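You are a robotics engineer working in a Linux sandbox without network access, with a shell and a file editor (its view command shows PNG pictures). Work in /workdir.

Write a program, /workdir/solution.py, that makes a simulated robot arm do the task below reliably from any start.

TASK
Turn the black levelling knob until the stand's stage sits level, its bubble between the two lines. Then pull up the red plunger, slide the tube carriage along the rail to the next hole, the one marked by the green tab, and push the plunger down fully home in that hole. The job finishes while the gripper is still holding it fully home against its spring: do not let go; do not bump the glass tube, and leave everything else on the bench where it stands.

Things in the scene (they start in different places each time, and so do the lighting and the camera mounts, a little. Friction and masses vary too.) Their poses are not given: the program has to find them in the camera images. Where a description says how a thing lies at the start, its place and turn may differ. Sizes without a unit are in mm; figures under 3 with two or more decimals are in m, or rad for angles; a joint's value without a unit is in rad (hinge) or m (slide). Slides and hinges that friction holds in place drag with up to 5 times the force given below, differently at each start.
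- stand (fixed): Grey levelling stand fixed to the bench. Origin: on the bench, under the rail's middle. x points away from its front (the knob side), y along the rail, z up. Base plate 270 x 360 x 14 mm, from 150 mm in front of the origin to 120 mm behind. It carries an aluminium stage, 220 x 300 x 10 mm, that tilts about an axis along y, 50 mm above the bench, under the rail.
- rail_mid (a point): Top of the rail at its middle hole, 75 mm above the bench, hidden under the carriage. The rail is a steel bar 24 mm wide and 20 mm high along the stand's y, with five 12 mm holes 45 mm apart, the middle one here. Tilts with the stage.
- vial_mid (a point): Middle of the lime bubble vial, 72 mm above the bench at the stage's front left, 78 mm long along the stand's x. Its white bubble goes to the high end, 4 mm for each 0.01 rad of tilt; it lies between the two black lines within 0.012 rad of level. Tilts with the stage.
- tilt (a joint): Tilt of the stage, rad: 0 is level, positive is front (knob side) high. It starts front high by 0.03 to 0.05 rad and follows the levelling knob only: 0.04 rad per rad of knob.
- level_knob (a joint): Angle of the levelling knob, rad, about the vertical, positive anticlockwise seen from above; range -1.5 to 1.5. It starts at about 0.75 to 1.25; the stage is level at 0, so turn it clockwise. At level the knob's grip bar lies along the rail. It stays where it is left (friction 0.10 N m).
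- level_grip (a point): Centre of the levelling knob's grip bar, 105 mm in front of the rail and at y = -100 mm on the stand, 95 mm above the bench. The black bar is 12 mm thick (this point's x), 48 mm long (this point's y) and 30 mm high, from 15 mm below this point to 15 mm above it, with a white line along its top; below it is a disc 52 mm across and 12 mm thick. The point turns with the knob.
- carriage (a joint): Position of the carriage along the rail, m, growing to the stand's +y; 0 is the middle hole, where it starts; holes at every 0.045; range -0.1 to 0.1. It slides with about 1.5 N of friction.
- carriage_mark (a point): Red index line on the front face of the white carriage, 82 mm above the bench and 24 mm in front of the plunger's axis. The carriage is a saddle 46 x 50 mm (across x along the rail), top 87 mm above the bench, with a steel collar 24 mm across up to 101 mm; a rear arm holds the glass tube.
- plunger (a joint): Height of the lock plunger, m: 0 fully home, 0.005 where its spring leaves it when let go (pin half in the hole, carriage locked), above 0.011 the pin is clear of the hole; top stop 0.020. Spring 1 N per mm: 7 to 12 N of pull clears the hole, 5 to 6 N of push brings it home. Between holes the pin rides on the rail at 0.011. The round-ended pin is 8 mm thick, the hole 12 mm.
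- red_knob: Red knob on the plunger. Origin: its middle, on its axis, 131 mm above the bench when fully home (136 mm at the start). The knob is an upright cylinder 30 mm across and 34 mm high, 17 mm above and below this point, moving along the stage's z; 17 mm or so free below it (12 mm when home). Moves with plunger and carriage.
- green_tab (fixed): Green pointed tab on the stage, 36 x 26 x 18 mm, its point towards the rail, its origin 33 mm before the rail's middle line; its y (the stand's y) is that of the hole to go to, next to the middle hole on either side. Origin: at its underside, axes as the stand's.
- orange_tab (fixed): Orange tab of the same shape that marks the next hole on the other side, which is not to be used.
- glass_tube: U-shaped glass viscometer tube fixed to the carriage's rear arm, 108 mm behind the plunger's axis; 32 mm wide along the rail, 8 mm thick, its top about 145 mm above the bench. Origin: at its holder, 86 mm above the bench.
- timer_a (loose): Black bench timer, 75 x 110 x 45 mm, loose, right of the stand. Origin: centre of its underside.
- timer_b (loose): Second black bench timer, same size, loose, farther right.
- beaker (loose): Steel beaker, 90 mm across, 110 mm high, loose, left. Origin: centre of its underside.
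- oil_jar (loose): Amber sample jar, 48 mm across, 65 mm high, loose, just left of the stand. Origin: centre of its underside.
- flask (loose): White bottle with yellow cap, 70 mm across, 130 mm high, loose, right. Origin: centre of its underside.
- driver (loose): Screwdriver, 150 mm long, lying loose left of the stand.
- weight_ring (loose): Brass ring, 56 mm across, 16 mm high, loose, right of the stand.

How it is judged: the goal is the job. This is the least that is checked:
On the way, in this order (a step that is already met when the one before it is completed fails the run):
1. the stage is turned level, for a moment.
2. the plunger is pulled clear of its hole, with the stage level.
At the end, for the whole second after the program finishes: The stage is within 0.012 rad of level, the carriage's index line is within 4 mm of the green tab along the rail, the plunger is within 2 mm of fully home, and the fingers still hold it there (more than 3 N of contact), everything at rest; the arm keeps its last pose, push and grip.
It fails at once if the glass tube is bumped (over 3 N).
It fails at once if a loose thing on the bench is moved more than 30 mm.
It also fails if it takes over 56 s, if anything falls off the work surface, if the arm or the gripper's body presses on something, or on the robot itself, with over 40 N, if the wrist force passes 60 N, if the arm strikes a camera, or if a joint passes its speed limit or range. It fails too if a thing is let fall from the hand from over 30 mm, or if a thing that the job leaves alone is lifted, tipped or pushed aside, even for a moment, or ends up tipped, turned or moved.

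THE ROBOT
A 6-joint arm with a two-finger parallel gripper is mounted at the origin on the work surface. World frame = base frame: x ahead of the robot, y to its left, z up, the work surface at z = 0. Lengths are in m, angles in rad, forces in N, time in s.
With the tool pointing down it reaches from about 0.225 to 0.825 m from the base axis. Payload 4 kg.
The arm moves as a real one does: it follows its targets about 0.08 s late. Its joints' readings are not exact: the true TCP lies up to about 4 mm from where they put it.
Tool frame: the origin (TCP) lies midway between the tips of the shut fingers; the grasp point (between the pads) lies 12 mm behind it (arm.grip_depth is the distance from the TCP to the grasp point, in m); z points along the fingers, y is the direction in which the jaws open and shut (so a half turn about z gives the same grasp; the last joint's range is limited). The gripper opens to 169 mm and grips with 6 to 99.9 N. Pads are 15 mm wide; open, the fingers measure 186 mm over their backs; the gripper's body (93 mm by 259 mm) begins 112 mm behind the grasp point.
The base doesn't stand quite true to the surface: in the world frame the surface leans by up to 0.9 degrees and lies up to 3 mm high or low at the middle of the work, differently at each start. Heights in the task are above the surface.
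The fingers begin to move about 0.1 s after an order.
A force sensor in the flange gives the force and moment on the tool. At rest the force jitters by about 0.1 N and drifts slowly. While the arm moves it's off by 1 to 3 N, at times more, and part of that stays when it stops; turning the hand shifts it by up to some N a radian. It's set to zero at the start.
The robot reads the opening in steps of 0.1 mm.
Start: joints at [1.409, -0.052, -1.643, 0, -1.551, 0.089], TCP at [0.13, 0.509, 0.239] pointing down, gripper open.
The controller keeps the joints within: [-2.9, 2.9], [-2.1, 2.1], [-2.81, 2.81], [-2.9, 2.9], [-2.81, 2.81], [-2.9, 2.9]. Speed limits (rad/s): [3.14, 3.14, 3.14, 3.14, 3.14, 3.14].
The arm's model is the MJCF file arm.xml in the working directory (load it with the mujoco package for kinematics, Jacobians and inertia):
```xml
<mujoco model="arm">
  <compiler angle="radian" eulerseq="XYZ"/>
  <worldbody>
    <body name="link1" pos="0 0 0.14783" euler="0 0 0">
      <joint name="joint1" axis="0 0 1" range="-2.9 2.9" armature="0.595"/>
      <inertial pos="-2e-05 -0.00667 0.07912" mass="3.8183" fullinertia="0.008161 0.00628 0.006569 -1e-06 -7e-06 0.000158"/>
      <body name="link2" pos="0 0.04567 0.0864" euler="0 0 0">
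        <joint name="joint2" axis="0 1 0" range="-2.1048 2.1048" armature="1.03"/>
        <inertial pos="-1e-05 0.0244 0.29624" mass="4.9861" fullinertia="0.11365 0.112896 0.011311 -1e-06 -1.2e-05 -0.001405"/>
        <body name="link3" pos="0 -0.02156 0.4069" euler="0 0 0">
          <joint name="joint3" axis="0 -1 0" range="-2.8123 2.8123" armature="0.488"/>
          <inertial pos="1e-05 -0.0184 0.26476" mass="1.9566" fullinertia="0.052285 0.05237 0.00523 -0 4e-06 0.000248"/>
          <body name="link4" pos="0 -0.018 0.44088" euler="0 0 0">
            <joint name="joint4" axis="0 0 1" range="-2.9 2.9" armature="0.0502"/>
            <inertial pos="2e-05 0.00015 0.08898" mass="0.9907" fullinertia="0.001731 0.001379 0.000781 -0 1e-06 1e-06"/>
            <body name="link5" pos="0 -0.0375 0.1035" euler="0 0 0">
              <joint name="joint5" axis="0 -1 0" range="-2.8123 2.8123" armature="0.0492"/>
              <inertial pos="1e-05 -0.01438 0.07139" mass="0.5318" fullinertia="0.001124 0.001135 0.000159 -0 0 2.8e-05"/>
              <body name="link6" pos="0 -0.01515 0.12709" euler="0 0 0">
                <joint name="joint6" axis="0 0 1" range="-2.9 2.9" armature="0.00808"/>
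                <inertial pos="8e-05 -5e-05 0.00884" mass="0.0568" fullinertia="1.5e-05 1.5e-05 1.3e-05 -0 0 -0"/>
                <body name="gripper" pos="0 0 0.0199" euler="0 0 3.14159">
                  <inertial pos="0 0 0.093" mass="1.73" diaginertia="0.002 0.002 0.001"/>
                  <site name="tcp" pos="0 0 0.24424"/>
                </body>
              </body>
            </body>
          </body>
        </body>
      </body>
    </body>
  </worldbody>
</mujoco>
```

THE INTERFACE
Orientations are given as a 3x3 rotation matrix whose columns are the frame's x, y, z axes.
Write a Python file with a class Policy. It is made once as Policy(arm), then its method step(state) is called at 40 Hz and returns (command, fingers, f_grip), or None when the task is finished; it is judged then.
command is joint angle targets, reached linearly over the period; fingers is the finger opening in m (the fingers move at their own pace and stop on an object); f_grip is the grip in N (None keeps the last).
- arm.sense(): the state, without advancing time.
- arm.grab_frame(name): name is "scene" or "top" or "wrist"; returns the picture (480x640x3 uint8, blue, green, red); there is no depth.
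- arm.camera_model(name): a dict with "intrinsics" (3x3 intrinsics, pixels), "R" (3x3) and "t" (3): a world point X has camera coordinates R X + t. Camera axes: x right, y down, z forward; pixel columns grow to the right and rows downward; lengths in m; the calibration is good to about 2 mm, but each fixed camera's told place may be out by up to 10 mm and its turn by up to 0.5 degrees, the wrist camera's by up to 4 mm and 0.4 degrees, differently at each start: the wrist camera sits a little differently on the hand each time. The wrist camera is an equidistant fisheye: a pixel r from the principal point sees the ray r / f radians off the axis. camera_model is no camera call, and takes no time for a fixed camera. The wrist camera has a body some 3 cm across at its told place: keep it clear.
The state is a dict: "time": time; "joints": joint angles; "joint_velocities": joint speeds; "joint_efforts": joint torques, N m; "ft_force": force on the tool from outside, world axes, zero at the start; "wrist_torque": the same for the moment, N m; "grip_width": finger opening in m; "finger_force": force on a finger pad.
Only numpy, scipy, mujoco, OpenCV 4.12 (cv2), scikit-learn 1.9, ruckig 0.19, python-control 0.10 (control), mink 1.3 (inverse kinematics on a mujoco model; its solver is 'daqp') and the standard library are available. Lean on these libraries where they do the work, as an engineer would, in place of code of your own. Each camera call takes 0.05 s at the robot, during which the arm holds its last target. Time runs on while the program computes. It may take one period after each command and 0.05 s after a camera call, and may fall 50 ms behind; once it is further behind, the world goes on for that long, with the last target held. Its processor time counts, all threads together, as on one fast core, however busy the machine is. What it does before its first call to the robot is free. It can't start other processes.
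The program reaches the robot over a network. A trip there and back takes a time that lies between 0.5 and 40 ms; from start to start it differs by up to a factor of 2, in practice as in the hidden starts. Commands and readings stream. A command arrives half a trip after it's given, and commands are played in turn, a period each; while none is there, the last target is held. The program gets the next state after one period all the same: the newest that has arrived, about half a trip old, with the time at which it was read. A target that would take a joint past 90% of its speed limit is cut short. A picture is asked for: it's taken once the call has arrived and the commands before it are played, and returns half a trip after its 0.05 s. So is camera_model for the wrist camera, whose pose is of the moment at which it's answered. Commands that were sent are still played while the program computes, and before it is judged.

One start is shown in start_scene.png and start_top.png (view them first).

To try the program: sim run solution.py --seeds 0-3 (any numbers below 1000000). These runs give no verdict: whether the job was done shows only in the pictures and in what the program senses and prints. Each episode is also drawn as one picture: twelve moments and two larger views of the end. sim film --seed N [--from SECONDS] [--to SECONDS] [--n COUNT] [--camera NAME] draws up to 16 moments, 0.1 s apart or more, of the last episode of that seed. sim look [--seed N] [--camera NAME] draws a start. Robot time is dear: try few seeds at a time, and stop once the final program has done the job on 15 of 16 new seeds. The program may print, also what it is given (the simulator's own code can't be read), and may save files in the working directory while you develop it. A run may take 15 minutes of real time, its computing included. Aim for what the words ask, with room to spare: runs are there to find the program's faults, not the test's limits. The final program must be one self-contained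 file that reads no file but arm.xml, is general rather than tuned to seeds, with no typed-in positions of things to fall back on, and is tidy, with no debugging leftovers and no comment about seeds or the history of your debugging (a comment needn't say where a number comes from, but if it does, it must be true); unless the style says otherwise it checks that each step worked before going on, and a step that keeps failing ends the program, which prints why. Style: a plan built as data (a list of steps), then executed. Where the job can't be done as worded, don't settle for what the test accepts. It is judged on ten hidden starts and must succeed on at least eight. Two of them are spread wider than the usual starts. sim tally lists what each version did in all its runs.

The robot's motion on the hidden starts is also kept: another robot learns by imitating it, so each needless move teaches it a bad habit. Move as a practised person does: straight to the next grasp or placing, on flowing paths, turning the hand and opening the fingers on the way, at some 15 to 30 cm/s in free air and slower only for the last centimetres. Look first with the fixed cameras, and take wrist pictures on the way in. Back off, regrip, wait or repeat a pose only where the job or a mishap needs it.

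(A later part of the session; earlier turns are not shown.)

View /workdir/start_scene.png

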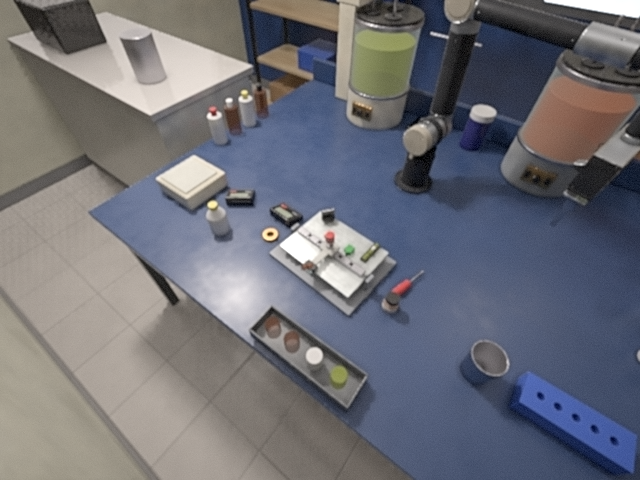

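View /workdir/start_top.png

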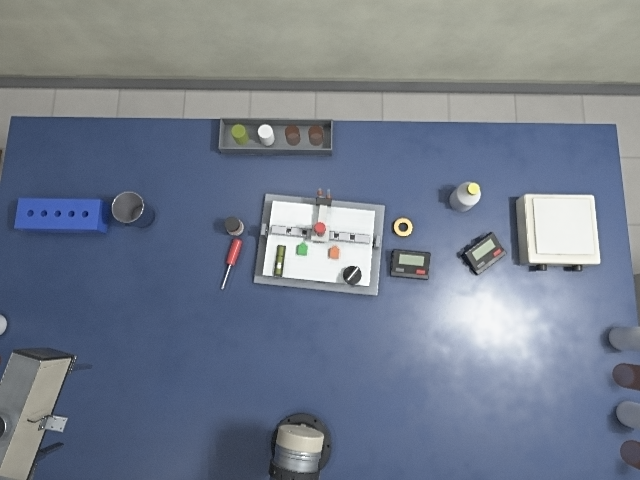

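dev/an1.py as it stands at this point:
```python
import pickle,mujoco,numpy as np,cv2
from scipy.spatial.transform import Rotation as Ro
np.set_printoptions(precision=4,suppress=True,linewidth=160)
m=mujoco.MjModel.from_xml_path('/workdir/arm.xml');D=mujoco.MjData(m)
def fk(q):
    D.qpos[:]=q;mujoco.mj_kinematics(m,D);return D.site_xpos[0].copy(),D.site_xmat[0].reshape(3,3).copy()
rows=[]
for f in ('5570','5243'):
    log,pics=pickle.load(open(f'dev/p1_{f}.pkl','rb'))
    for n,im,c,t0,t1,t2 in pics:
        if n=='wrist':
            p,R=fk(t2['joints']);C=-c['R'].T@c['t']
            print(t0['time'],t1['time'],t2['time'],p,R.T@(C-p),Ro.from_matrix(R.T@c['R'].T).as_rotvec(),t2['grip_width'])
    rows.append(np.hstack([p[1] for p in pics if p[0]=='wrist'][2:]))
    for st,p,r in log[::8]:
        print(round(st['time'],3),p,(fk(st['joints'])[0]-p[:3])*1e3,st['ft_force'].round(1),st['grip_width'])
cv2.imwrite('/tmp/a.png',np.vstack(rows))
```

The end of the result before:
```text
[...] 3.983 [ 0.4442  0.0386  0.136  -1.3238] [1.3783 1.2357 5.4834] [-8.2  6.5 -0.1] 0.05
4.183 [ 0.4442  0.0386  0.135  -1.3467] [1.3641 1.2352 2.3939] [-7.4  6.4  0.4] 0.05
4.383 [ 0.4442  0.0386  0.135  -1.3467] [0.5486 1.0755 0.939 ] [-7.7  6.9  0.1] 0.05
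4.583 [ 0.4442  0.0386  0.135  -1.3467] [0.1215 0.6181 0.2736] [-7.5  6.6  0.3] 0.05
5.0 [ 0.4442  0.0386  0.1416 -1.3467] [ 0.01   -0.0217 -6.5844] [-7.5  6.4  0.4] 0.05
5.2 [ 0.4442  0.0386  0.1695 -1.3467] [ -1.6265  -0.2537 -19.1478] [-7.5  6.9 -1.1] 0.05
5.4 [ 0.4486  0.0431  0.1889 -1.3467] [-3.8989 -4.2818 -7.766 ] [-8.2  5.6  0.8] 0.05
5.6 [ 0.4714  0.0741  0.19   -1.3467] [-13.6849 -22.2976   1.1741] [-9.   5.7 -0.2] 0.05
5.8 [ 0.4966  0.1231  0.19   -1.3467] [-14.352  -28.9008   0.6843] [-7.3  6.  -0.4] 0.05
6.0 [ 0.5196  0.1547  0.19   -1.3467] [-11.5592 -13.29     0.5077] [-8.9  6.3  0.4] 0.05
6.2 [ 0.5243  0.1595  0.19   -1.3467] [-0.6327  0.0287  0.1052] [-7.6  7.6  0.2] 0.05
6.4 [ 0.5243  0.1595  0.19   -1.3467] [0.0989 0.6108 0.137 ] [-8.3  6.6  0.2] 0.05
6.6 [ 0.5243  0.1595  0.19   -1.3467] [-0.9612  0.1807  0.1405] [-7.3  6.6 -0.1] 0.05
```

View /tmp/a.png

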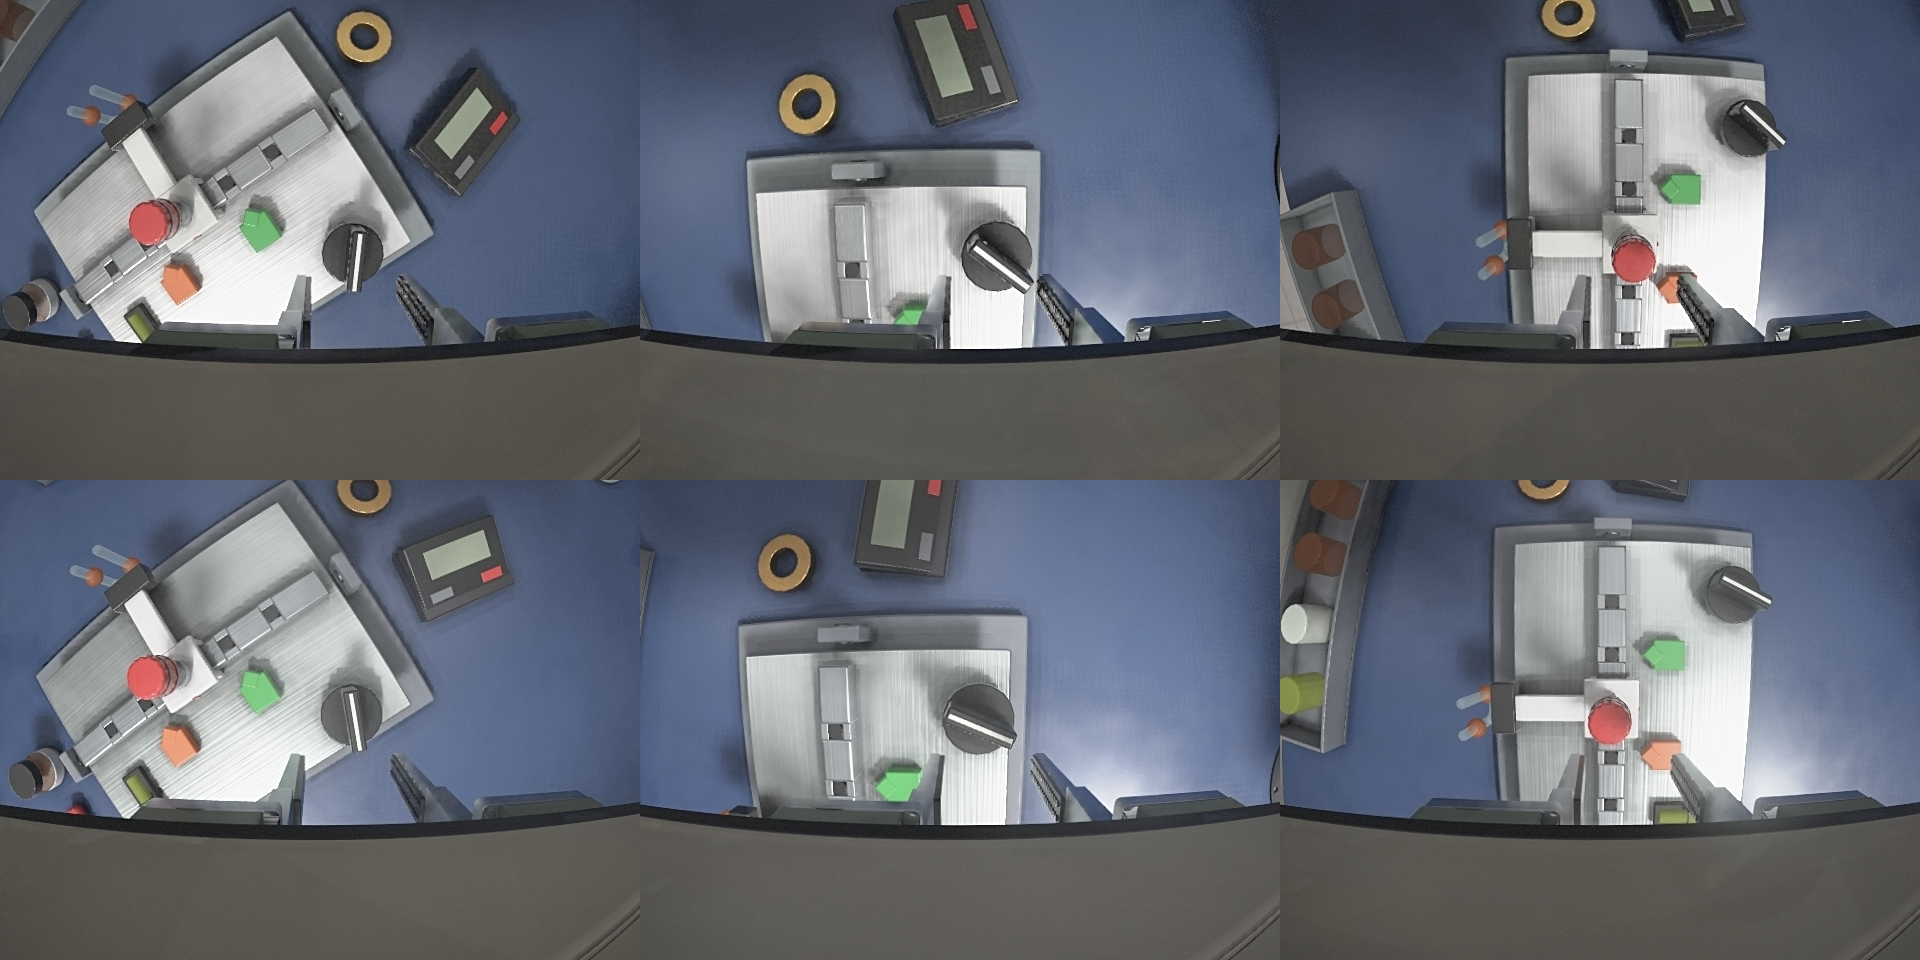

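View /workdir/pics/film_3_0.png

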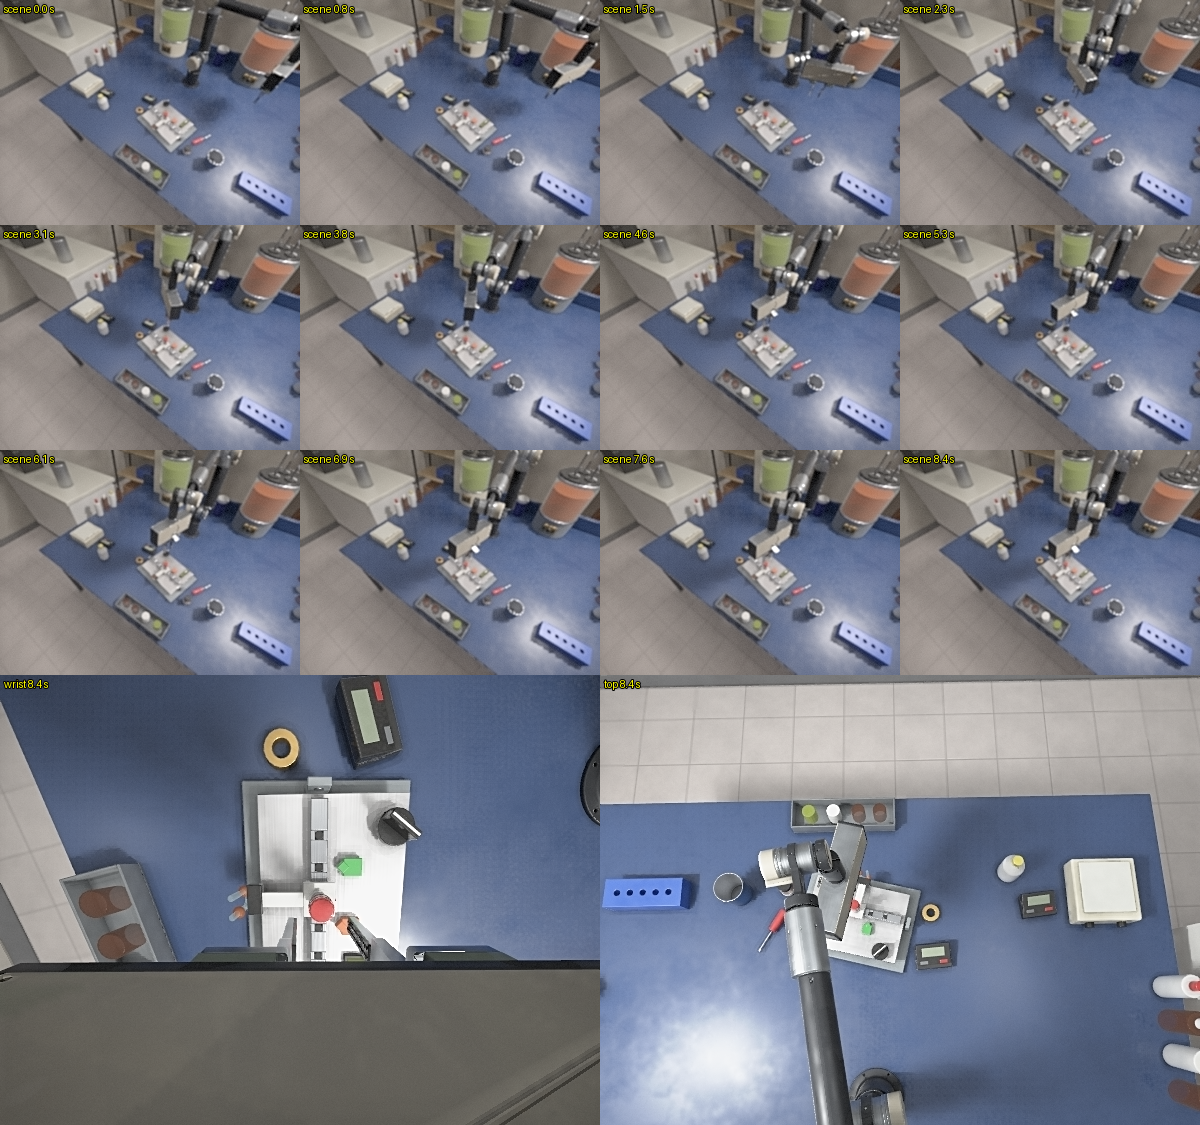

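```bash
cd /workdir; cat > dev/an2.py <<'E'
import pickle,mujoco,numpy as np,cv2
from scipy.interpolate import CubicHermiteSpline as H
np.set_printoptions(precision=4,suppress=True,linewidth=160)
m=mujoco.MjModel.from_xml_path('/workdir/arm.xml');D=mujoco.MjData(m)
def fk(q):
    D.qpos[:]=q;mujoco.mj_kinematics(m,D);return D.site_xpos[0].copy(),D.site_xmat[0].reshape(3,3).copy()
def Rz(a): c,s=np.cos(a),np.sin(a); return np.array([[c,-s,0],[s,c,0],[0,0,1]])
def proj(c,X,fish):
    P=X@c['R'].T+c['t'];K=c['intrinsics']
    if fish:
        r=np.hypot(P[...,0],P[...,1]);s=np.arctan2(r,P[...,2])/r
    else: s=1/P[...,2]
    return P[...,:2]*s[...,None]*K[0,0]+K[:2,2]
def patch(im,c,fish,o,yaw,cen,half,res):
    g=np.arange(-half,half,res);Y,X=np.meshgrid(-g,-g)
    P=np.stack([X+cen[0],Y+cen[1],0*X+cen[2]],-1)@Rz(yaw).T+o
    uv=proj(c,P,fish).astype(np.float32);return cv2.remap(im,uv[...,0],uv[...,1],cv2.INTER_CUBIC)
rows=[];rows2=[]
for f,o,yaw in (('5570',[.557,.0544,0],-.249),('5243',[.5243,.1595,0],.224)):
    log,pics=pickle.load(open(f'dev/p1_{f}.pkl','rb'))
    W=[p for p in pics if p[0]=='wrist']
    rows.append(np.hstack([patch(p[1],p[2],1,o,yaw,[-.04,0,.073],.16,.0005) for p in (W[1],W[2],W[4])]))
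    rows2.append(np.hstack([patch(p[1],p[2],0,o,yaw,[-.085,.105,.072],.07,.0004) for p in pics if p[0]!='wrist']))
    def red(im,c):
        hsv=cv2.cvtColor(im,cv2.COLOR_BGR2HSV);h,s,v=cv2.split(hsv)
        k,lab,st,cc=cv2.connectedComponentsWithStats(((h>50)&(h<85)&(s>60)&(v>50)).astype(np.uint8));uv=cc[1+st[1:,4].argmax()]
        K=c['intrinsics'];d=(uv-K[:2,2])/K[0,0];r=np.hypot(*d);ray=c['R'].T@[*(d/r*np.sin(r)),np.cos(r)];C=-c['R'].T@c['t'];return C+ray*(.066-C[2])/ray[2]
    p,R=fk(W[2][5]['joints']);c=W[2][2];Rm=c['R']@R;tm=c['R']@p+c['t']
    ref=red(W[2][1],c);print(ref,c['intrinsics'][[0,0,1],[0,2,2]])
    n,im,c,t0,t1,t2=W[1];h=H([t0['time'],t1['time']],[t0['joints'],t1['joints']],[t0['joint_velocities'],t1['joint_velocities']])
    for dt in (0,.0125,.025,.0375,.05,.0625,.075):
        p,R=fk(h(t1['time']-dt));cc=dict(intrinsics=c['intrinsics'],R=Rm@R.T,t=tm-Rm@R.T@p);print(dt,(red(im,cc)-ref)*1e3)
cv2.imwrite('/tmp/a.png',np.vstack(rows));cv2.imwrite('/tmp/b.png',np.vstack(rows2))
E
python dev/an2.py
```

View /tmp/a.png

View /tmp/b.png

```text
[0.4895 0.022  0.066 ] [401.1127 316.3158 244.6563]
0 [  5.2629 -11.3481   0.    ]
0.0125 [ 4.5209 -9.6579  0.    ]
0.025 [ 3.5536 -7.5324  0.    ]
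0.0375 [ 2.3942 -5.0419  0.    ]
0.05 [ 1.0768 -2.2561  0.    ]
0.0625 [-0.3639  0.7559  0.    ]
0.075 [-1.8919  3.926   0.    ]
[0.4933 0.0933 0.066 ] [401.1127 316.3158 244.6563]
0 [ 5.3907 -9.3848  0.    ]
0.0125 [ 4.4455 -7.7191  0.    ]
0.025 [ 3.2208 -5.6164  0.    ]
0.0375 [ 1.7576 -3.1638  0.    ]
0.05 [ 0.0977 -0.4483  0.    ]
0.0625 [-1.7156  2.4443  0.    ]
0.075 [-3.6376  5.4293  0.    ]
```

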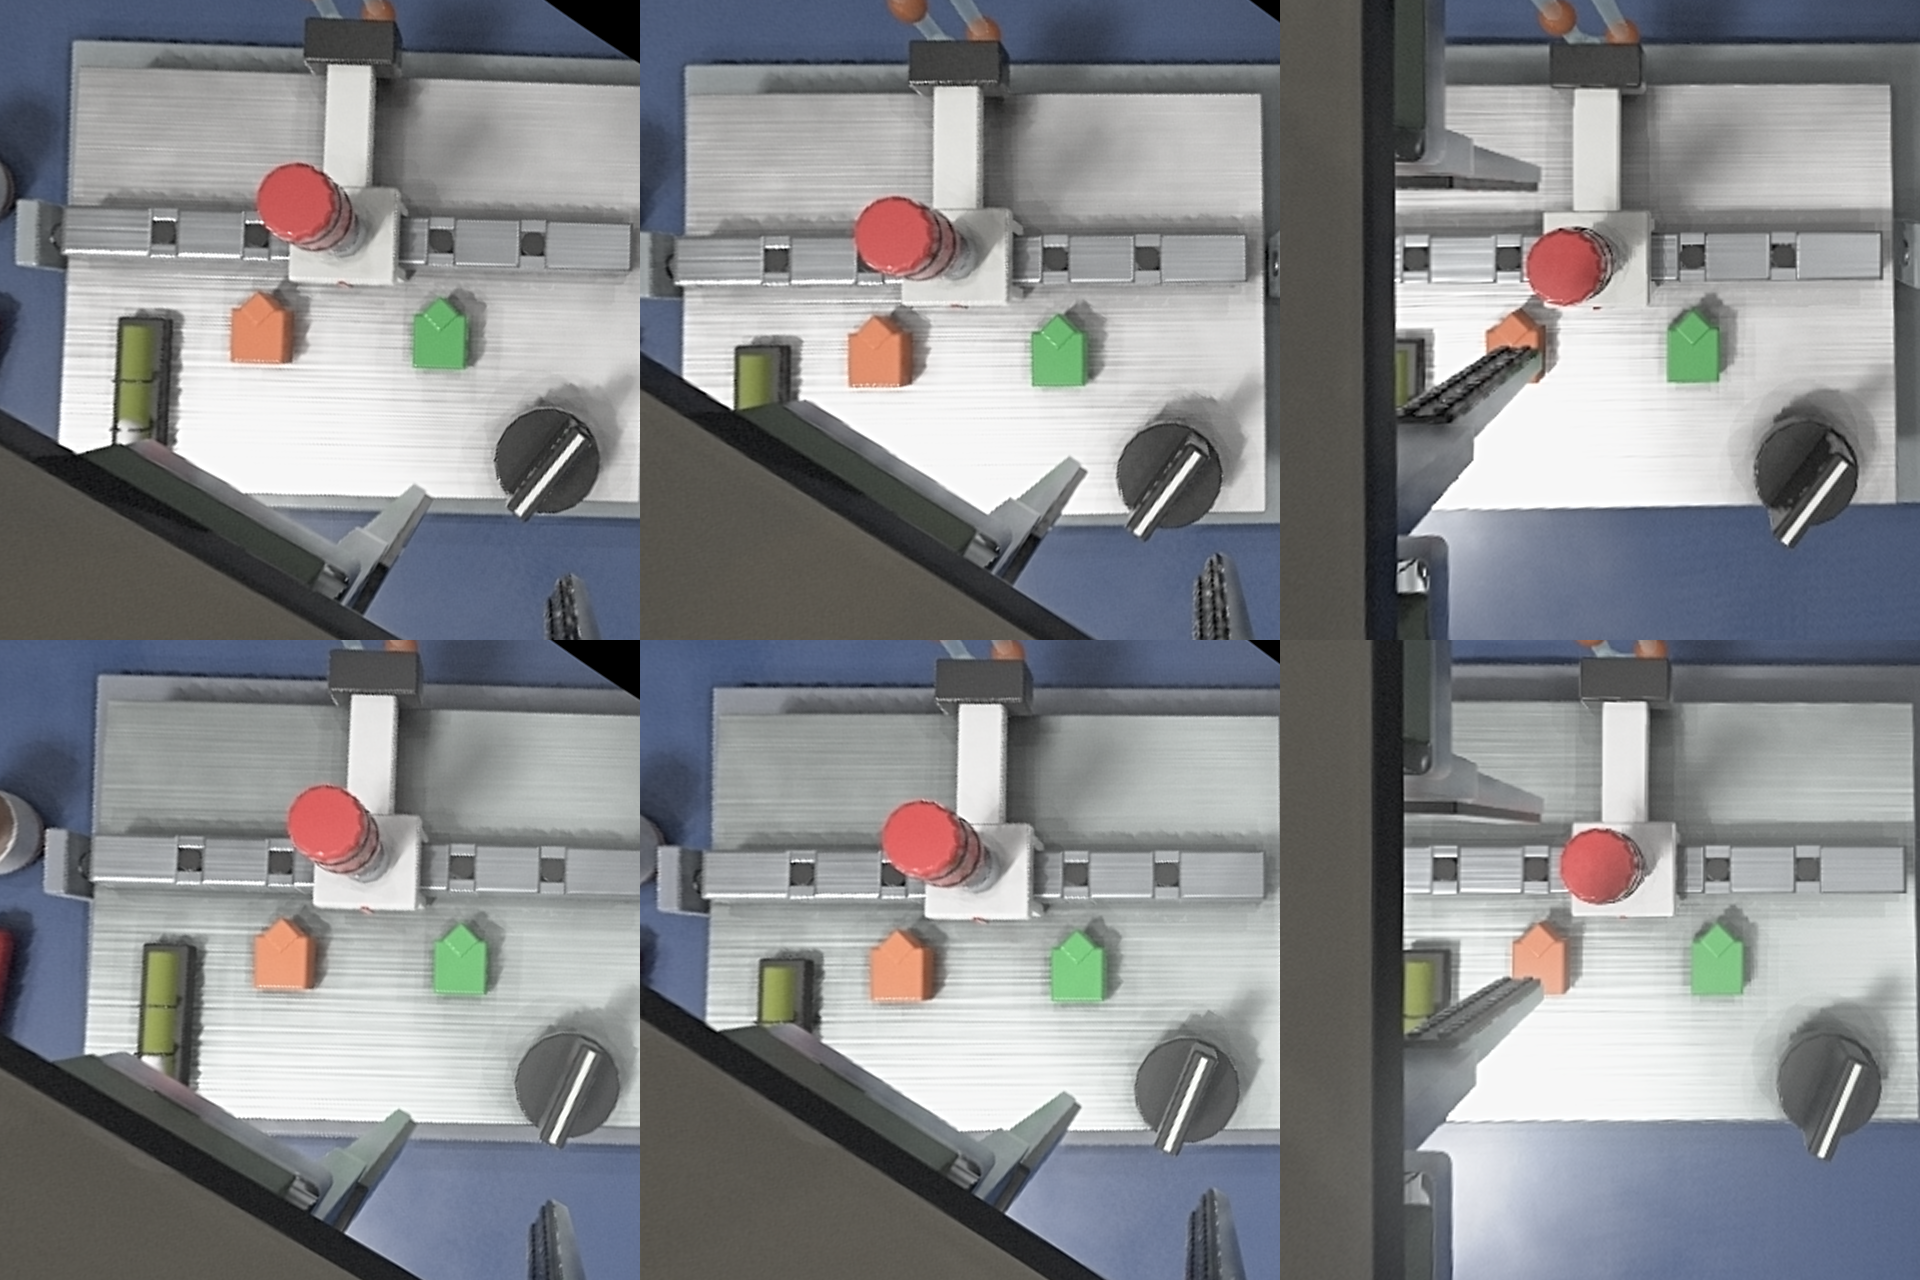

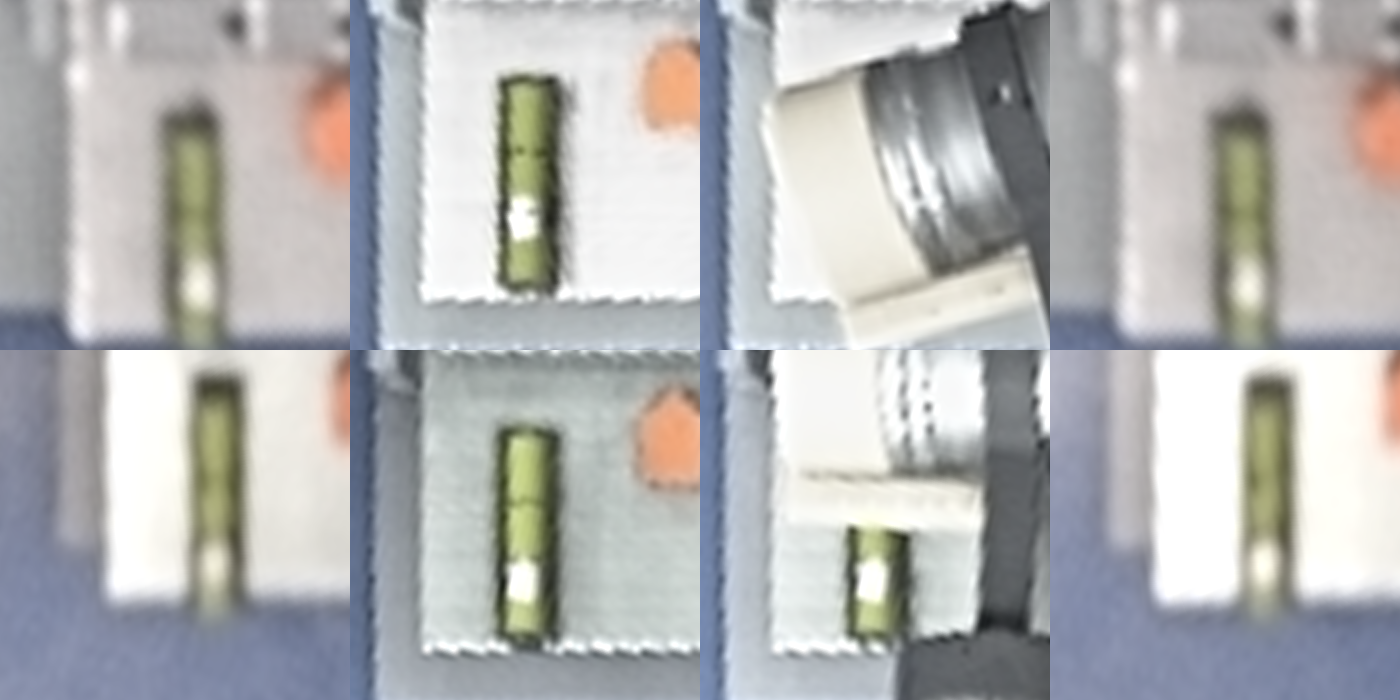

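```bash
cd /workdir; cat > solution.py <<'E'
"""Level the viscometer stand, then move its carriage to the green tab's hole and hold the plunger home.

The top camera finds the stand; a wrist picture on the way in to each grasp refines it. The hand
points down throughout, so a pose is (x, y, z, yaw). While it holds something, the hand yields to
sideways force, so that the mechanism guides it. The job itself is PLAN, at the end of the file.
"""
import itertools
from dataclasses import dataclass
from typing import Callable

import cv2
import mink
import mujoco
import numpy as np
import ruckig
from scipy.interpolate import CubicHermiteSpline
from scipy.optimize import least_squares

PERIOD = 0.025
EXPOSURE_AGE = 0.055        # a picture is this much older than the first state read after it
UP = np.array([0.0, 0.0, 1.0])

# The stand's geometry, in its own frame with the stage level.
TILT_AXIS = np.array([0.0, 0.0, 0.050])
TILT_PER_KNOB = 0.04
BUBBLE_PER_TILT = 0.4
HOLE_PITCH = 0.045
BAR_TOP = np.array([-0.105, -0.100, 0.110])
BAR_THICKNESS = 0.012
PLUNGER = np.array([0.0, 0.0, 0.136])       # middle of the red knob when let go
PLUNGER_WIDTH = 0.030
PLUNGER_REST = 0.005                        # its height above home when let go
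TAB = np.array([-0.045, 0.0, 0.064])        # middle of a tab's body, apart from its y
VIAL = np.array([-0.088, 0.105, 0.072])

# How the job is done.
OPENING = 0.056
HOVER_HEIGHT = 0.185        # fingertips above the bench when looking, clear of everything on the stand
BAR_TIP_HEIGHT = 0.091      # fingertips above the bench when holding the bar
LIFT = 0.0105               # puts the plunger midway between clear of the hole and its top stop
PUSH = 13.0                 # more than twice what the spring needs, so the plunger is on its stop
LIGHT_GRIP, BAR_GRIP, PLUNGER_GRIP = 12.0, 70.0, 45.0
FREE_SPEED, APPROACH_SPEED, WORK_SPEED = 0.28, 0.16, 0.07
TURN_RATE = 1.3
COMPLIANCE = 0.0005         # m/s of yielding per N
FORCE_DEADBAND = 1.5
FORCE_LIMIT = 35.0
BUBBLE_TOLERANCE = 0.003

# Colour: (lowest hue, highest hue, least saturation), on OpenCV's scales.
COLOURS = {"red": (168, 5, 70), "orange": (6, 18, 60), "green": (50, 85, 55), "lime": (25, 48, 50)}


class StepFailed(Exception):
    """A step's check did not hold."""


def require(condition, reason):
    if not condition:
        raise StepFailed(reason)


def rot_z(angle):
    c, s = np.cos(angle), np.sin(angle)
    return np.array([[c, -s, 0.0], [s, c, 0.0], [0.0, 0.0, 1.0]])


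def wrap(angle, period=2 * np.pi):
    return (angle + period / 2) % period - period / 2


# ---------------------------------------------------------------- vision

@dataclass
class View:
    """A picture with its camera: a world point X is R X + t in the camera's frame."""
    picture: np.ndarray
    intrinsics: np.ndarray
    R: np.ndarray
    t: np.ndarray
    hand_axes: np.ndarray = None        # given for the wrist camera only, which is a fisheye

    def project(self, points):
        local = points @ self.R.T + self.t
        if self.hand_axes is None:
            scale = 1.0 / local[..., 2]
        else:
            radius = np.maximum(np.hypot(local[..., 0], local[..., 1]), 1e-9)
            scale = np.arctan2(radius, local[..., 2]) / radius
        return local[..., :2] * scale[..., None] * np.diag(self.intrinsics)[:2] + self.intrinsics[:2, 2]

    def on_plane(self, pixel, height):
        """The world point at this height that the pixel sees."""
        offset = (pixel - self.intrinsics[:2, 2]) / np.diag(self.intrinsics)[:2]
        angle = np.linalg.norm(offset)
        ray = [*offset, 1.0] if self.hand_axes is None else [*offset * np.sinc(angle / np.pi), np.cos(angle)]
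        ray, eye = self.R.T @ ray, -self.R.T @ self.t
        return eye + ray * (height - eye[2]) / ray[2]

    def rectified(self, centre, yaw, half_size, cell):
        """A level square about centre as seen from above (rows along yaw), and its grid coordinates."""
        grid = np.arange(-half_size, half_size, cell)
        x, y = np.meshgrid(grid, grid, indexing="ij")
        pixels = self.project(centre + np.dstack([x, y, 0 * x]) @ rot_z(yaw).T).astype(np.float32)
        return cv2.remap(self.picture, pixels, None, cv2.INTER_LINEAR), grid

    def blobs(self, colour, height, areas):
        """World centres of the patches of a colour whose area, if at this height, is within areas."""
        _, _, stats, centres = cv2.connectedComponentsWithStats(colour_mask(self.picture, colour))
        found = []
        for pixels, centre in zip(stats[1:, cv2.CC_STAT_AREA], centres[1:]):
            if pixels >= 20:
                point = self.on_plane(centre, height)
                pixel_size = np.linalg.norm(self.R @ point + self.t) / self.intrinsics[0, 0]
                if areas[0] < pixels * pixel_size ** 2 < areas[1]:
                    found.append(point)
        return found


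def colour_mask(picture, colour):
    low, high, saturation = COLOURS[colour]
    hsv = cv2.cvtColor(cv2.GaussianBlur(picture, (3, 3), 0.7), cv2.COLOR_BGR2HSV)
    hue_ranges = [(low, high)] if low <= high else [(low, 180), (0, high)]
    return np.bitwise_or.reduce([cv2.inRange(hsv, (a, saturation, 40), (b, 255, 255)) for a, b in hue_ranges])


@dataclass
class Stand:
    origin: np.ndarray
    yaw: float
    knob: float         # angle of the levelling knob
    green_side: int     # sign of the green tab's y

    def world(self, point):
        return self.origin + rot_z(self.yaw) @ point

    def axis(self, index):
        return rot_z(self.yaw)[:, index]

    def tilted(self, point):
        """Where a point of the stage is in the stand's frame at the knob's present angle."""
        x, _, z = point - TILT_AXIS
        return point + TILT_PER_KNOB * self.knob * np.array([z, 0.0, -x])

    def tab(self, side):
        return self.tilted(TAB + [0.0, side * HOLE_PITCH, 0.0])


@dataclass
class Sighting:
    view: View
    point: np.ndarray   # in the stand's frame
    pixel: np.ndarray


BLOB_AREAS = (3.0e-4, 17e-4)    # a tab or the red knob, from any side


def guess_stand(view):
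    """A first stand pose, from the red, green and orange patches that best form its pattern."""
    best_misfit, best = 0.025, None
    for red, green, orange in itertools.product(view.blobs("red", PLUNGER[2], BLOB_AREAS),
                                                view.blobs("green", TAB[2], BLOB_AREAS),
                                                view.blobs("orange", TAB[2], BLOB_AREAS)):
        across, inward = (green - orange)[:2], (red - (green + orange) / 2)[:2]
        side = 1 if inward[0] * across[1] > inward[1] * across[0] else -1
        yaw = np.arctan2(-side * across[0], side * across[1])
        misfit = (abs(np.linalg.norm(across) - 2 * HOLE_PITCH)
                  + np.linalg.norm(inward + TAB[0] * rot_z(yaw)[:2, 0]))
        if misfit < best_misfit:
            best_misfit, best = misfit, Stand(red * [1, 1, 0], yaw, 0.0, side)
    require(best is not None, "no red plunger with a green and an orange tab beside it is in view")
    return best


def find_bar(view, stand):
    """World centre of the white line on the knob's bar, and the knob's angle."""
    centre, cell = stand.world(BAR_TOP), 0.0005
    patch, grid = view.rectified(centre, stand.yaw, 0.055, cell)
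    grey = cv2.cvtColor(patch, cv2.COLOR_BGR2GRAY)
    ground = cv2.morphologyEx(grey, cv2.MORPH_OPEN, cv2.getStructuringElement(cv2.MORPH_ELLIPSE, (17, 17)))
    ridge = (grey - ground) * (ground < 0.6 * grey)
    count, labels = cv2.connectedComponents((ridge > 0.45 * ridge.max()).astype(np.uint8))
    lines = []
    for label in np.argsort(-np.bincount(labels.ravel(), ridge.ravel() * (labels.ravel() > 0), count))[:4]:
        points = grid[np.argwhere(labels == label)]
        if label == 0 or len(points) < 60:
            continue
        mean = points.mean(axis=0)
        along, across = np.linalg.svd(points - mean, full_matrices=False)[2]
        reach = (points - mean) @ along
        if 0.034 < np.ptp(reach) < 0.056 and np.std((points - mean) @ across) < 0.0025:
            lines.append((mean + along * (reach.min() + reach.max()) / 2, along))
    require(lines, "the white line on the levelling knob is not in view")
    middle, along = lines[0]
    # A half turn of the bar looks the same; the knob is between level and its anticlockwise stop.
    angle = wrap(np.arctan2(-along[0], along[1]) - 0.75, np.pi) + 0.75
    return centre + rot_z(stand.yaw) @ [*middle, 0.0], angle


def sight_landmarks(view, stand):
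    """Updates the knob's angle; returns sightings of the bar, the plunger and the tab nearer the knob."""
    bar, stand.knob = find_bar(view, stand)
    sightings = [Sighting(view, BAR_TOP, view.project(bar))]
    near_colour = "green" if stand.green_side < 0 else "orange"
    for colour, point in (("red", stand.tilted(PLUNGER)), (near_colour, stand.tab(-1))):
        expected = stand.world(point)
        found = [blob for blob in view.blobs(colour, expected[2], BLOB_AREAS)
                 if np.linalg.norm(blob - expected) < 0.045]
        require(found, f"the stand's {colour} part is not where expected")
        nearest = min(found, key=lambda blob: np.linalg.norm(blob - expected))
        sightings.append(Sighting(view, point, view.project(nearest)))
    return sightings


def fit_stand(stand, sightings):
    """Fits the stand's pose to the sightings, together with the wrist camera's offset on the hand.

    The offset shows once there are pictures at two turns of the hand; until then it stays at zero.
    """
    def residuals(values):
        origin, turn, offset = values[:3], rot_z(values[3]), values[4:]
        errors = [origin[2:] / 0.004, offset / 0.004]
        for seen in sightings:
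            point = origin + turn @ seen.point
            if seen.view.hand_axes is not None:
                point = point - seen.view.hand_axes[:, :2] @ offset
            errors.append(seen.view.project(point) - seen.pixel)
        return np.concatenate(errors)

    fit = least_squares(residuals, [*stand.origin, stand.yaw, 0.0, 0.0], method="lm", xtol=1e-4)
    require(np.abs(fit.fun[3:]).max() < 7.0, "the parts seen do not match the stand's shape")
    stand.knob += stand.yaw - fit.x[3]
    stand.origin, stand.yaw = fit.x[:3], fit.x[3]


def bubble_offset(view, stand):
    """How far the bubble is from the vial's middle towards the front, or None if it can't be made out."""
    patch, grid = view.rectified(stand.world(VIAL), stand.yaw, 0.075, 0.001)
    lime = cv2.morphologyEx(colour_mask(patch, "lime"), cv2.MORPH_OPEN, np.ones((3, 3), np.uint8))
    rows, columns = np.nonzero(lime)
    if len(rows) < 200 or not 62 < np.ptp(rows) < 90:
        return None
    column = int(np.median(columns))
    inside = slice(rows.min() + 6, rows.max() - 5)
    blue = patch[inside, max(column - 3, 0):column + 4, 0].mean(axis=1)
    if blue.max() - np.median(blue) < 25:
        return None
    weights = np.maximum(blue - (blue.max() + np.median(blue)) / 2, 0.0)
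    return (grid[rows.min()] + grid[rows.max()]) / 2 - np.average(grid[inside], weights=weights)


# ---------------------------------------------------------------- motion

class Stroke:
    """A straight, jerk-limited change of pose from rest to rest. Strokes that overlap in time add up."""

    def __init__(self, change, speed):
        self.change, self.age = change, 0.0
        # The stroke's extent is the time it would take at full speed.
        self.extent = max(np.linalg.norm(change[:3]) / speed, abs(change[3]) / TURN_RATE, 1e-4)
        request = ruckig.InputParameter(1)
        request.target_position = [self.extent]
        request.max_velocity, request.max_acceleration, request.max_jerk = [1.0], [3.5], [24.0]
        self.profile = ruckig.Trajectory(1)
        ruckig.Ruckig(1).calculate(request, self.profile)

    def time_left(self):
        return self.profile.duration - self.age

    def remainder(self):
        done = self.profile.at_time(min(self.age, self.profile.duration))[0][0]
        return self.change * (1.0 - done / self.extent)


class Robot:
    """The arm, commanded by hand pose. The methods that take time are generators of commands."""

    def __init__(self, arm):
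        self.arm = arm
        model = mujoco.MjModel.from_xml_path("arm.xml")
        self.reader, self.solver = mink.Configuration(model), mink.Configuration(model)
        self.task = mink.FrameTask("tcp", "site", position_cost=1.0, orientation_cost=1.0)
        self.limits = [mink.ConfigurationLimit(model)]

        self.observe(arm.sense())
        self.solver.update(self.state["joints"])
        self.start_yaw = self.pose[3]
        self.goal, self.strokes = self.pose.copy(), []
        self.opening, self.grip = OPENING, LIGHT_GRIP
        self.turning_bias, self.fixed_bias = np.zeros(3), np.zeros(3)

        wrist, hand = arm.camera_model("wrist"), self.hand_frame(self.state["joints"])
        self.wrist_intrinsics = wrist["intrinsics"]
        self.wrist_mount = np.column_stack([wrist["R"], wrist["t"]]) @ hand

    def hand_frame(self, joints):
        self.reader.update(joints)
        return self.reader.get_transform_frame_to_world("tcp", "site").as_matrix()

    def observe(self, state):
        self.state = state
        hand = self.hand_frame(state["joints"])
        self.pose = np.array([*hand[:3, 3], np.arctan2(hand[1, 0], hand[0, 0])])

    def fixed_view(self, name):
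        camera = self.arm.camera_model(name)
        return View(self.arm.grab_frame(name), camera["intrinsics"], camera["R"], camera["t"])

    def wrist_view(self):
        """A wrist picture, placed by the joints at its exposure, so the arm need not be at rest."""
        before, picture, after = self.state, self.arm.grab_frame("wrist"), self.arm.sense()
        joints = CubicHermiteSpline(*([state[key] for state in (before, after)]
                                      for key in ("time", "joints", "joint_velocities")))
        hand = self.hand_frame(joints(max(after["time"] - EXPOSURE_AGE, before["time"])))
        camera = self.wrist_mount @ np.linalg.inv(hand)
        return View(picture, self.wrist_intrinsics, camera[:, :3], camera[:, 3], hand[:3, :3])

    def turn_effect(self):
        """Maps a force bias that turns with the hand to the shift it has made since the start."""
        return rot_z(self.pose[3] - self.start_yaw) - np.eye(3)

    def tare(self):
        """Zeroes the force, with the hand free."""
        reading = self.state["ft_force"]
        if abs(wrap(self.pose[3] - self.start_yaw)) > 0.5:
            self.turning_bias = np.linalg.lstsq(self.turn_effect(), reading, rcond=1e-3)[0]
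        self.fixed_bias = reading - self.turn_effect() @ self.turning_bias

    def force(self):
        return self.state["ft_force"] - self.turn_effect() @ self.turning_bias - self.fixed_bias

    def target(self):
        return self.goal - sum(stroke.remainder() for stroke in self.strokes)

    def time_left(self):
        return max((stroke.time_left() for stroke in self.strokes), default=0.0)

    def distance_to_go(self):
        return np.linalg.norm((self.goal - self.pose)[:3])

    def head_for(self, position, yaw, speed):
        goal = np.array([*position, yaw])
        self.strokes.append(Stroke(goal - self.goal, speed))
        self.goal = goal

    def shift(self, displacement, speed):
        self.head_for(self.goal[:3] + displacement, self.goal[3], speed)

    def halt(self):
        self.goal, self.strokes = np.array([*self.pose[:3], self.target()[3]]), []

    def command(self):
        for stroke in self.strokes:
            stroke.age += PERIOD
        self.strokes = [stroke for stroke in self.strokes if stroke.time_left() > 0]
        target = self.target()
        axes = mink.SO3.from_matrix(rot_z(target[3]) @ np.diag([1.0, -1.0, -1.0]))
        self.task.set_target(mink.SE3.from_rotation_and_translation(axes, target[:3]))
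        for _ in range(2):
            change = mink.solve_ik(self.solver, [self.task], 1.0, "daqp", damping=1e-6, limits=self.limits)
            self.solver.integrate_inplace(change, 1.0)
        return self.solver.q.copy(), self.opening, self.grip

    def run(self, until, patience=1.0, yield_along=(), press=None, force_limit=FORCE_LIMIT):
        """Plays the strokes until a condition holds, or for patience seconds past their end.

        Meanwhile the hand gives way to force along the unit vectors yield_along and, if press is
        given, bears down with that force. Returns whether the condition held.
        """
        for _ in range(round((self.time_left() + patience) / PERIOD)):
            if until():
                return True
            force = self.force()
            if np.linalg.norm(force) > force_limit:
                self.halt()
                raise StepFailed(f"the hand met a force of {np.linalg.norm(force):.0f} N")
            for axis in yield_along:
                load = force @ axis
                excess = load - np.clip(load, -FORCE_DEADBAND, FORCE_DEADBAND)
                self.goal[:3] += COMPLIANCE * PERIOD * excess * axis
            if press is not None:
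                self.goal[2] += COMPLIANCE * PERIOD * (force[2] - press)
            yield self.command()
        return until()


def steadily(condition, seconds):
    """A condition that is true once the given one has held for this long."""
    periods = 0

    def held():
        nonlocal periods
        periods = periods + 1 if condition() else 0
        return periods * PERIOD >= seconds
    return held


# ---------------------------------------------------------------- the job

class Job:
    """The steps of the task. Each checks its outcome and raises StepFailed if it is wrong."""

    def __init__(self, robot):
        self.robot = robot
        self.stand = None
        self.sightings = []         # from the wrist camera
        self.plunger_grasp = None   # hand position with the plunger at rest in the middle hole
        self.hole_search = iter((0.003, -0.006))

    def bar_pose(self):
        """Fingertip position and hand yaw with the jaws across the bar."""
        tips = self.stand.world([*BAR_TOP[:2], BAR_TIP_HEIGHT])
        return tips, self.stand.yaw + self.stand.knob - np.pi / 2

    def plunger_pose(self):
        """The jaws close across the rail, so that gripping does not shift the carriage."""
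        tips = self.stand.world(self.stand.tilted(PLUNGER)) - self.robot.arm.grip_depth * UP
        return tips, self.stand.yaw - np.pi / 2

    def find_stand(self):
        view = self.robot.fixed_view("top")
        self.stand = guess_stand(view)
        fit_stand(self.stand, sight_landmarks(view, self.stand))
        yield from ()

    def grasp(self, pose, width, grip):
        """Swings in over a part, looks on the way, comes down and closes on it, centred by feel."""
        robot = self.robot
        tips, yaw = pose()
        robot.head_for([*tips[:2], self.stand.origin[2] + HOVER_HEIGHT], yaw, FREE_SPEED)
        yield from robot.run(lambda: robot.time_left() < 0.2)
        sightings = self.sightings + sight_landmarks(robot.wrist_view(), self.stand)
        fit_stand(self.stand, sightings)
        self.sightings = sightings

        robot.head_for(*pose(), APPROACH_SPEED)
        yield from robot.run(lambda: robot.pose[2] < tips[2] + 0.045)
        robot.tare()
        arrived = yield from robot.run(lambda: robot.distance_to_go() < 0.002, force_limit=18.0)
        require(arrived, "the hand did not get down to the part")

        robot.tare()
        robot.opening, robot.grip = 0.0, LIGHT_GRIP
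        jaws = [rot_z(robot.goal[3])[:, 1]]
        yield from robot.run(lambda: robot.state["grip_width"] < width + 0.002, 2.0, jaws)
        robot.grip = grip
        held = yield from robot.run(lambda: robot.state["finger_force"] > 0.6 * grip
                                    and abs(robot.force() @ jaws[0]) < 6.0, 1.5, jaws)
        found = robot.state["grip_width"]
        require(held and abs(found - width) < 0.004, f"no firm hold, with the fingers {found * 1e3:.0f} mm apart")

    def grasp_bar(self):
        yield from self.grasp(self.bar_pose, BAR_THICKNESS, BAR_GRIP)

    def grasp_plunger(self):
        yield from self.grasp(self.plunger_pose, PLUNGER_WIDTH, PLUNGER_GRIP)
        self.plunger_grasp = self.robot.pose[:3].copy()

    def let_go(self):
        """Opens and starts to rise; returns early enough for the next stroke to round the corner."""
        robot = self.robot
        robot.opening = OPENING
        free = min(robot.state["grip_width"] + 0.006, OPENING - 0.002)
        opened = yield from robot.run(lambda: robot.state["grip_width"] > free, force_limit=np.inf)
        require(opened, "the fingers did not open")
        robot.head_for([*robot.goal[:2], self.stand.origin[2] + HOVER_HEIGHT], robot.goal[3], FREE_SPEED)
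        yield from robot.run(lambda: robot.time_left() < 0.4, force_limit=np.inf)

    def level_stage(self):
        robot, stand = self.robot, self.stand
        require(abs(stand.knob) < 1.6, "the knob would have to turn past its range")
        robot.head_for(robot.goal[:3], robot.goal[3] - stand.knob, WORK_SPEED)
        turned = yield from robot.run(lambda: abs(wrap(robot.pose[3] - robot.goal[3])) < 0.03,
                                      yield_along=np.eye(3)[:2])
        stand.knob = wrap(robot.pose[3] - robot.goal[3]) * 0
        require(turned, "the knob did not turn all the way")
        offset = bubble_offset(robot.fixed_view("scene"), stand)
        if offset is not None and abs(offset) > BUBBLE_TOLERANCE:
            stand.knob = offset / BUBBLE_PER_TILT / TILT_PER_KNOB
            raise StepFailed(f"the bubble is {offset * 1e3:.1f} mm off the vial's middle")

    def lift(self):
        """How far the hand is above where it took hold of the plunger."""
        return self.robot.pose[2] - self.plunger_grasp[2]

    def pull_plunger(self):
        robot = self.robot
        require(abs(self.stand.knob) < 0.25, "the knob's bar does not lie along the rail")
        robot.shift((self.plunger_grasp[2] + LIFT - robot.goal[2]) * UP, WORK_SPEED)
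        clear = yield from robot.run(lambda: self.lift() > LIFT - 0.002 and robot.force()[2] < -5.0,
                                     yield_along=[self.stand.axis(0)])
        require(clear, f"the plunger did not come up (pull {-robot.force()[2]:.0f} N)")

    def slide_carriage(self):
        robot, rail = self.robot, self.stand.axis(1)

        def short_of_hole(position):
            return self.stand.green_side * HOLE_PITCH - (position[:3] - self.plunger_grasp) @ rail

        robot.shift(short_of_hole(robot.goal) * rail, WORK_SPEED)
        there = yield from robot.run(lambda: abs(short_of_hole(robot.pose)) < 0.0012, 1.5, [self.stand.axis(0)])
        require(there, f"the carriage stopped {short_of_hole(robot.pose) * 1e3:.0f} mm from the hole")

    def push_home(self):
        robot, sideways = self.robot, np.eye(3)[:2]
        robot.shift((self.plunger_grasp[2] - PLUNGER_REST - robot.goal[2]) * UP, WORK_SPEED)
        yield from robot.run(lambda: robot.time_left() == 0 or robot.force()[2] > PUSH)
        pressed = yield from robot.run(steadily(lambda: abs(robot.force()[2] - PUSH) < 2.5, 0.3),
                                       3.0, sideways, press=PUSH)
        require(pressed, f"the push did not settle ({robot.force()[2]:.0f} N)")
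        require(self.lift() < 0.002 - PLUNGER_REST, "the plunger stopped short of home")
        require(abs(robot.state["grip_width"] - PLUNGER_WIDTH) < 0.004, "the plunger is no longer held")

    def try_beside(self):
        """Lifts the pin again and moves it a little along the rail."""
        yield from self.pull_plunger()
        self.robot.shift(next(self.hole_search) * self.stand.green_side * self.stand.axis(1), WORK_SPEED)
        yield from self.robot.run(lambda: self.robot.time_left() == 0)


@dataclass
class Step:
    name: str
    action: Callable
    recovery: Callable = None   # done before the action is tried again
    tries: int = 3


PLAN = [
    Step("find the stand", Job.find_stand),
    Step("grasp the levelling knob", Job.grasp_bar, recovery=Job.let_go),
    Step("turn the stage level", Job.level_stage),
    Step("let go of the knob", Job.let_go),
    Step("grasp the plunger", Job.grasp_plunger, recovery=Job.let_go),
    Step("pull the plunger clear", Job.pull_plunger),
    Step("slide to the green tab", Job.slide_carriage, recovery=Job.pull_plunger),
    Step("push the plunger home and hold it", Job.push_home, recovery=Job.try_beside),
]


def execute(plan, job):
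    for step in plan:
        for attempt in range(step.tries):
            try:
                if attempt and step.recovery:
                    yield from step.recovery(job)
                yield from step.action(job)
                break
            except StepFailed as reason:
                print(f"Step '{step.name}', try {attempt + 1} of {step.tries}: {reason}.")
        else:
            print(f"Stopped: could not {step.name}.")
            return
    print("Done: the stage is level and the plunger is held home at the green tab.")


class Policy:
    def __init__(self, arm):
        self.robot = Robot(arm)
        self.commands = execute(PLAN, Job(self.robot))

    def step(self, state):
        self.robot.observe(state)
        return next(self.commands, None)
E
cat > dev/vis.py <<'E'
import sys,pickle,time;sys.path.insert(0,'.')
import solution as S, numpy as np, mujoco
from solution import *
np.set_printoptions(precision=4,suppress=True,linewidth=160)
m=mujoco.MjModel.from_xml_path('/workdir/arm.xml');D=mujoco.MjData(m)
def fk(q):
    D.qpos[:]=q;mujoco.mj_kinematics(m,D);return D.site_xpos[0].copy(),D.site_xmat[0].reshape(3,3).copy()
ls=S.least_squares
def spy(*a,**k):
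    r=ls(*a,**k);print('   fit',r.x,r.fun.round(1));return r
S.least_squares=spy
for f in ('5570','5243'):
    log,pics=pickle.load(open(f'dev/p1_{f}.pkl','rb'))
    V=[View(im,c['intrinsics'],c['R'],c['t'],fk(t2['joints'])[1] if n=='wrist' else None) for n,im,c,t0,t1,t2 in pics]
    t=time.time();st=guess_stand(V[2]);print(st);fit_stand(st,sight_landmarks(V[2],st));print(st,time.time()-t)
    t=time.time();a=sight_landmarks(V[4],st);fit_stand(st,a);print(st,time.time()-t)
    t=time.time();b=sight_landmarks(V[8],st);fit_stand(st,b);print(st,time.time()-t);fit_stand(st,a+b);print(st)
    print([bubble_offset(V[i],st) for i in (1,2,7)],st.knob*.016)
E
python dev/vis.py
```

```text
Stand(origin=array([0.5594, 0.0537, 0.    ]), yaw=np.float64(-0.2512921300374314), knob=0.0, green_side=-1)
   fit [ 0.5541  0.0539  0.0003 -0.248   0.      0.    ] [ 0.1  0.   0.  -0.2 -0.   0.2  0.8  0.1 -0.8]
Stand(origin=array([0.5541, 0.0539, 0.0003]), yaw=np.float64(-0.2479927453240576), knob=np.float64(0.9152307234969723), green_side=-1) 0.015213251113891602
   fit [ 0.5453  0.0539  0.011  -0.228  -0.      0.    ] [ 2.8 -0.   0.   0.2  0.4  2.1  0.6 -2.5 -1.3]
Stand(origin=array([0.5453, 0.0539, 0.011 ]), yaw=np.float64(-0.22804790758034782), knob=np.float64(0.8978053628735524), green_side=-1) 0.008392095565795898
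   fit [ 0.5469  0.0571  0.0044 -0.226   0.      0.    ] [ 1.1  0.   0.   0.3  0.   1.  -0.7 -1.5  0.8]
Stand(origin=array([0.5469, 0.0571, 0.0044]), yaw=np.float64(-0.22601820161198719), knob=np.float64(0.8976565532351913), green_side=-1) 0.007795810699462891
   fit [ 0.5483  0.0531  0.0089 -0.2276  0.003  -0.0013] [ 2.2  0.7 -0.3 -0.6  0.1  2.8  0.8 -2.6 -1.2  1.6 -0.9  0.1  0.2 -1.5  0.6]
Stand(origin=array([0.5483, 0.0531, 0.0089]), yaw=np.float64(-0.22763648042330487), knob=np.float64(0.899274832046509), green_side=-1)
[None, np.float64(0.014954514900291298), None] 0.014388397312744146
Stand(origin=array([0.5263, 0.16  , 0.    ]), yaw=np.float64(0.22535560589271314), knob=0.0, green_side=-1)
   fit [ 0.521   0.1583  0.0002  0.2126 -0.     -0.    ] [ 0.  -0.  -0.  -0.1  0.2  0.3  0.5 -0.2 -0.7]
Stand(origin=array([0.521 , 0.1583, 0.0002]), yaw=np.float64(0.21260895588174186), knob=np.float64(1.183366627471588), green_side=-1) 0.010906219482421875
   fit [ 0.5291  0.1471  0.0076  0.2286  0.     -0.    ] [ 1.9  0.  -0.   0.5  0.6  1.8  0.9 -2.5 -1.9]
Stand(origin=array([0.5291, 0.1471, 0.0076]), yaw=np.float64(0.22857983656419806), knob=np.float64(1.1728574485847751), green_side=-1) 0.008509397506713867
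   fit [ 0.5317  0.1482  0.0042  0.2299  0.     -0.    ] [ 1.   0.  -0.   0.7  0.   1.5 -0.7 -2.6  0.8]
Stand(origin=array([0.5317, 0.1482, 0.0042]), yaw=np.float64(0.22991338517025084), knob=np.float64(1.1726384402802186), green_side=-1) 0.008098125457763672
   fit [0.5314 0.1448 0.0067 0.229  0.0031 0.0015] [ 1.7  0.8  0.4  0.1  0.5  2.1  0.9 -2.6 -1.9  1.5 -0.5  1.  -0.2 -2.6  0.7]
Stand(origin=array([0.5314, 0.1448, 0.0067]), yaw=np.float64(0.22901380273944663), knob=np.float64(1.1735380227110228), green_side=-1)
[None, np.float64(0.019142891450528353), None] 0.018776608363376364
```

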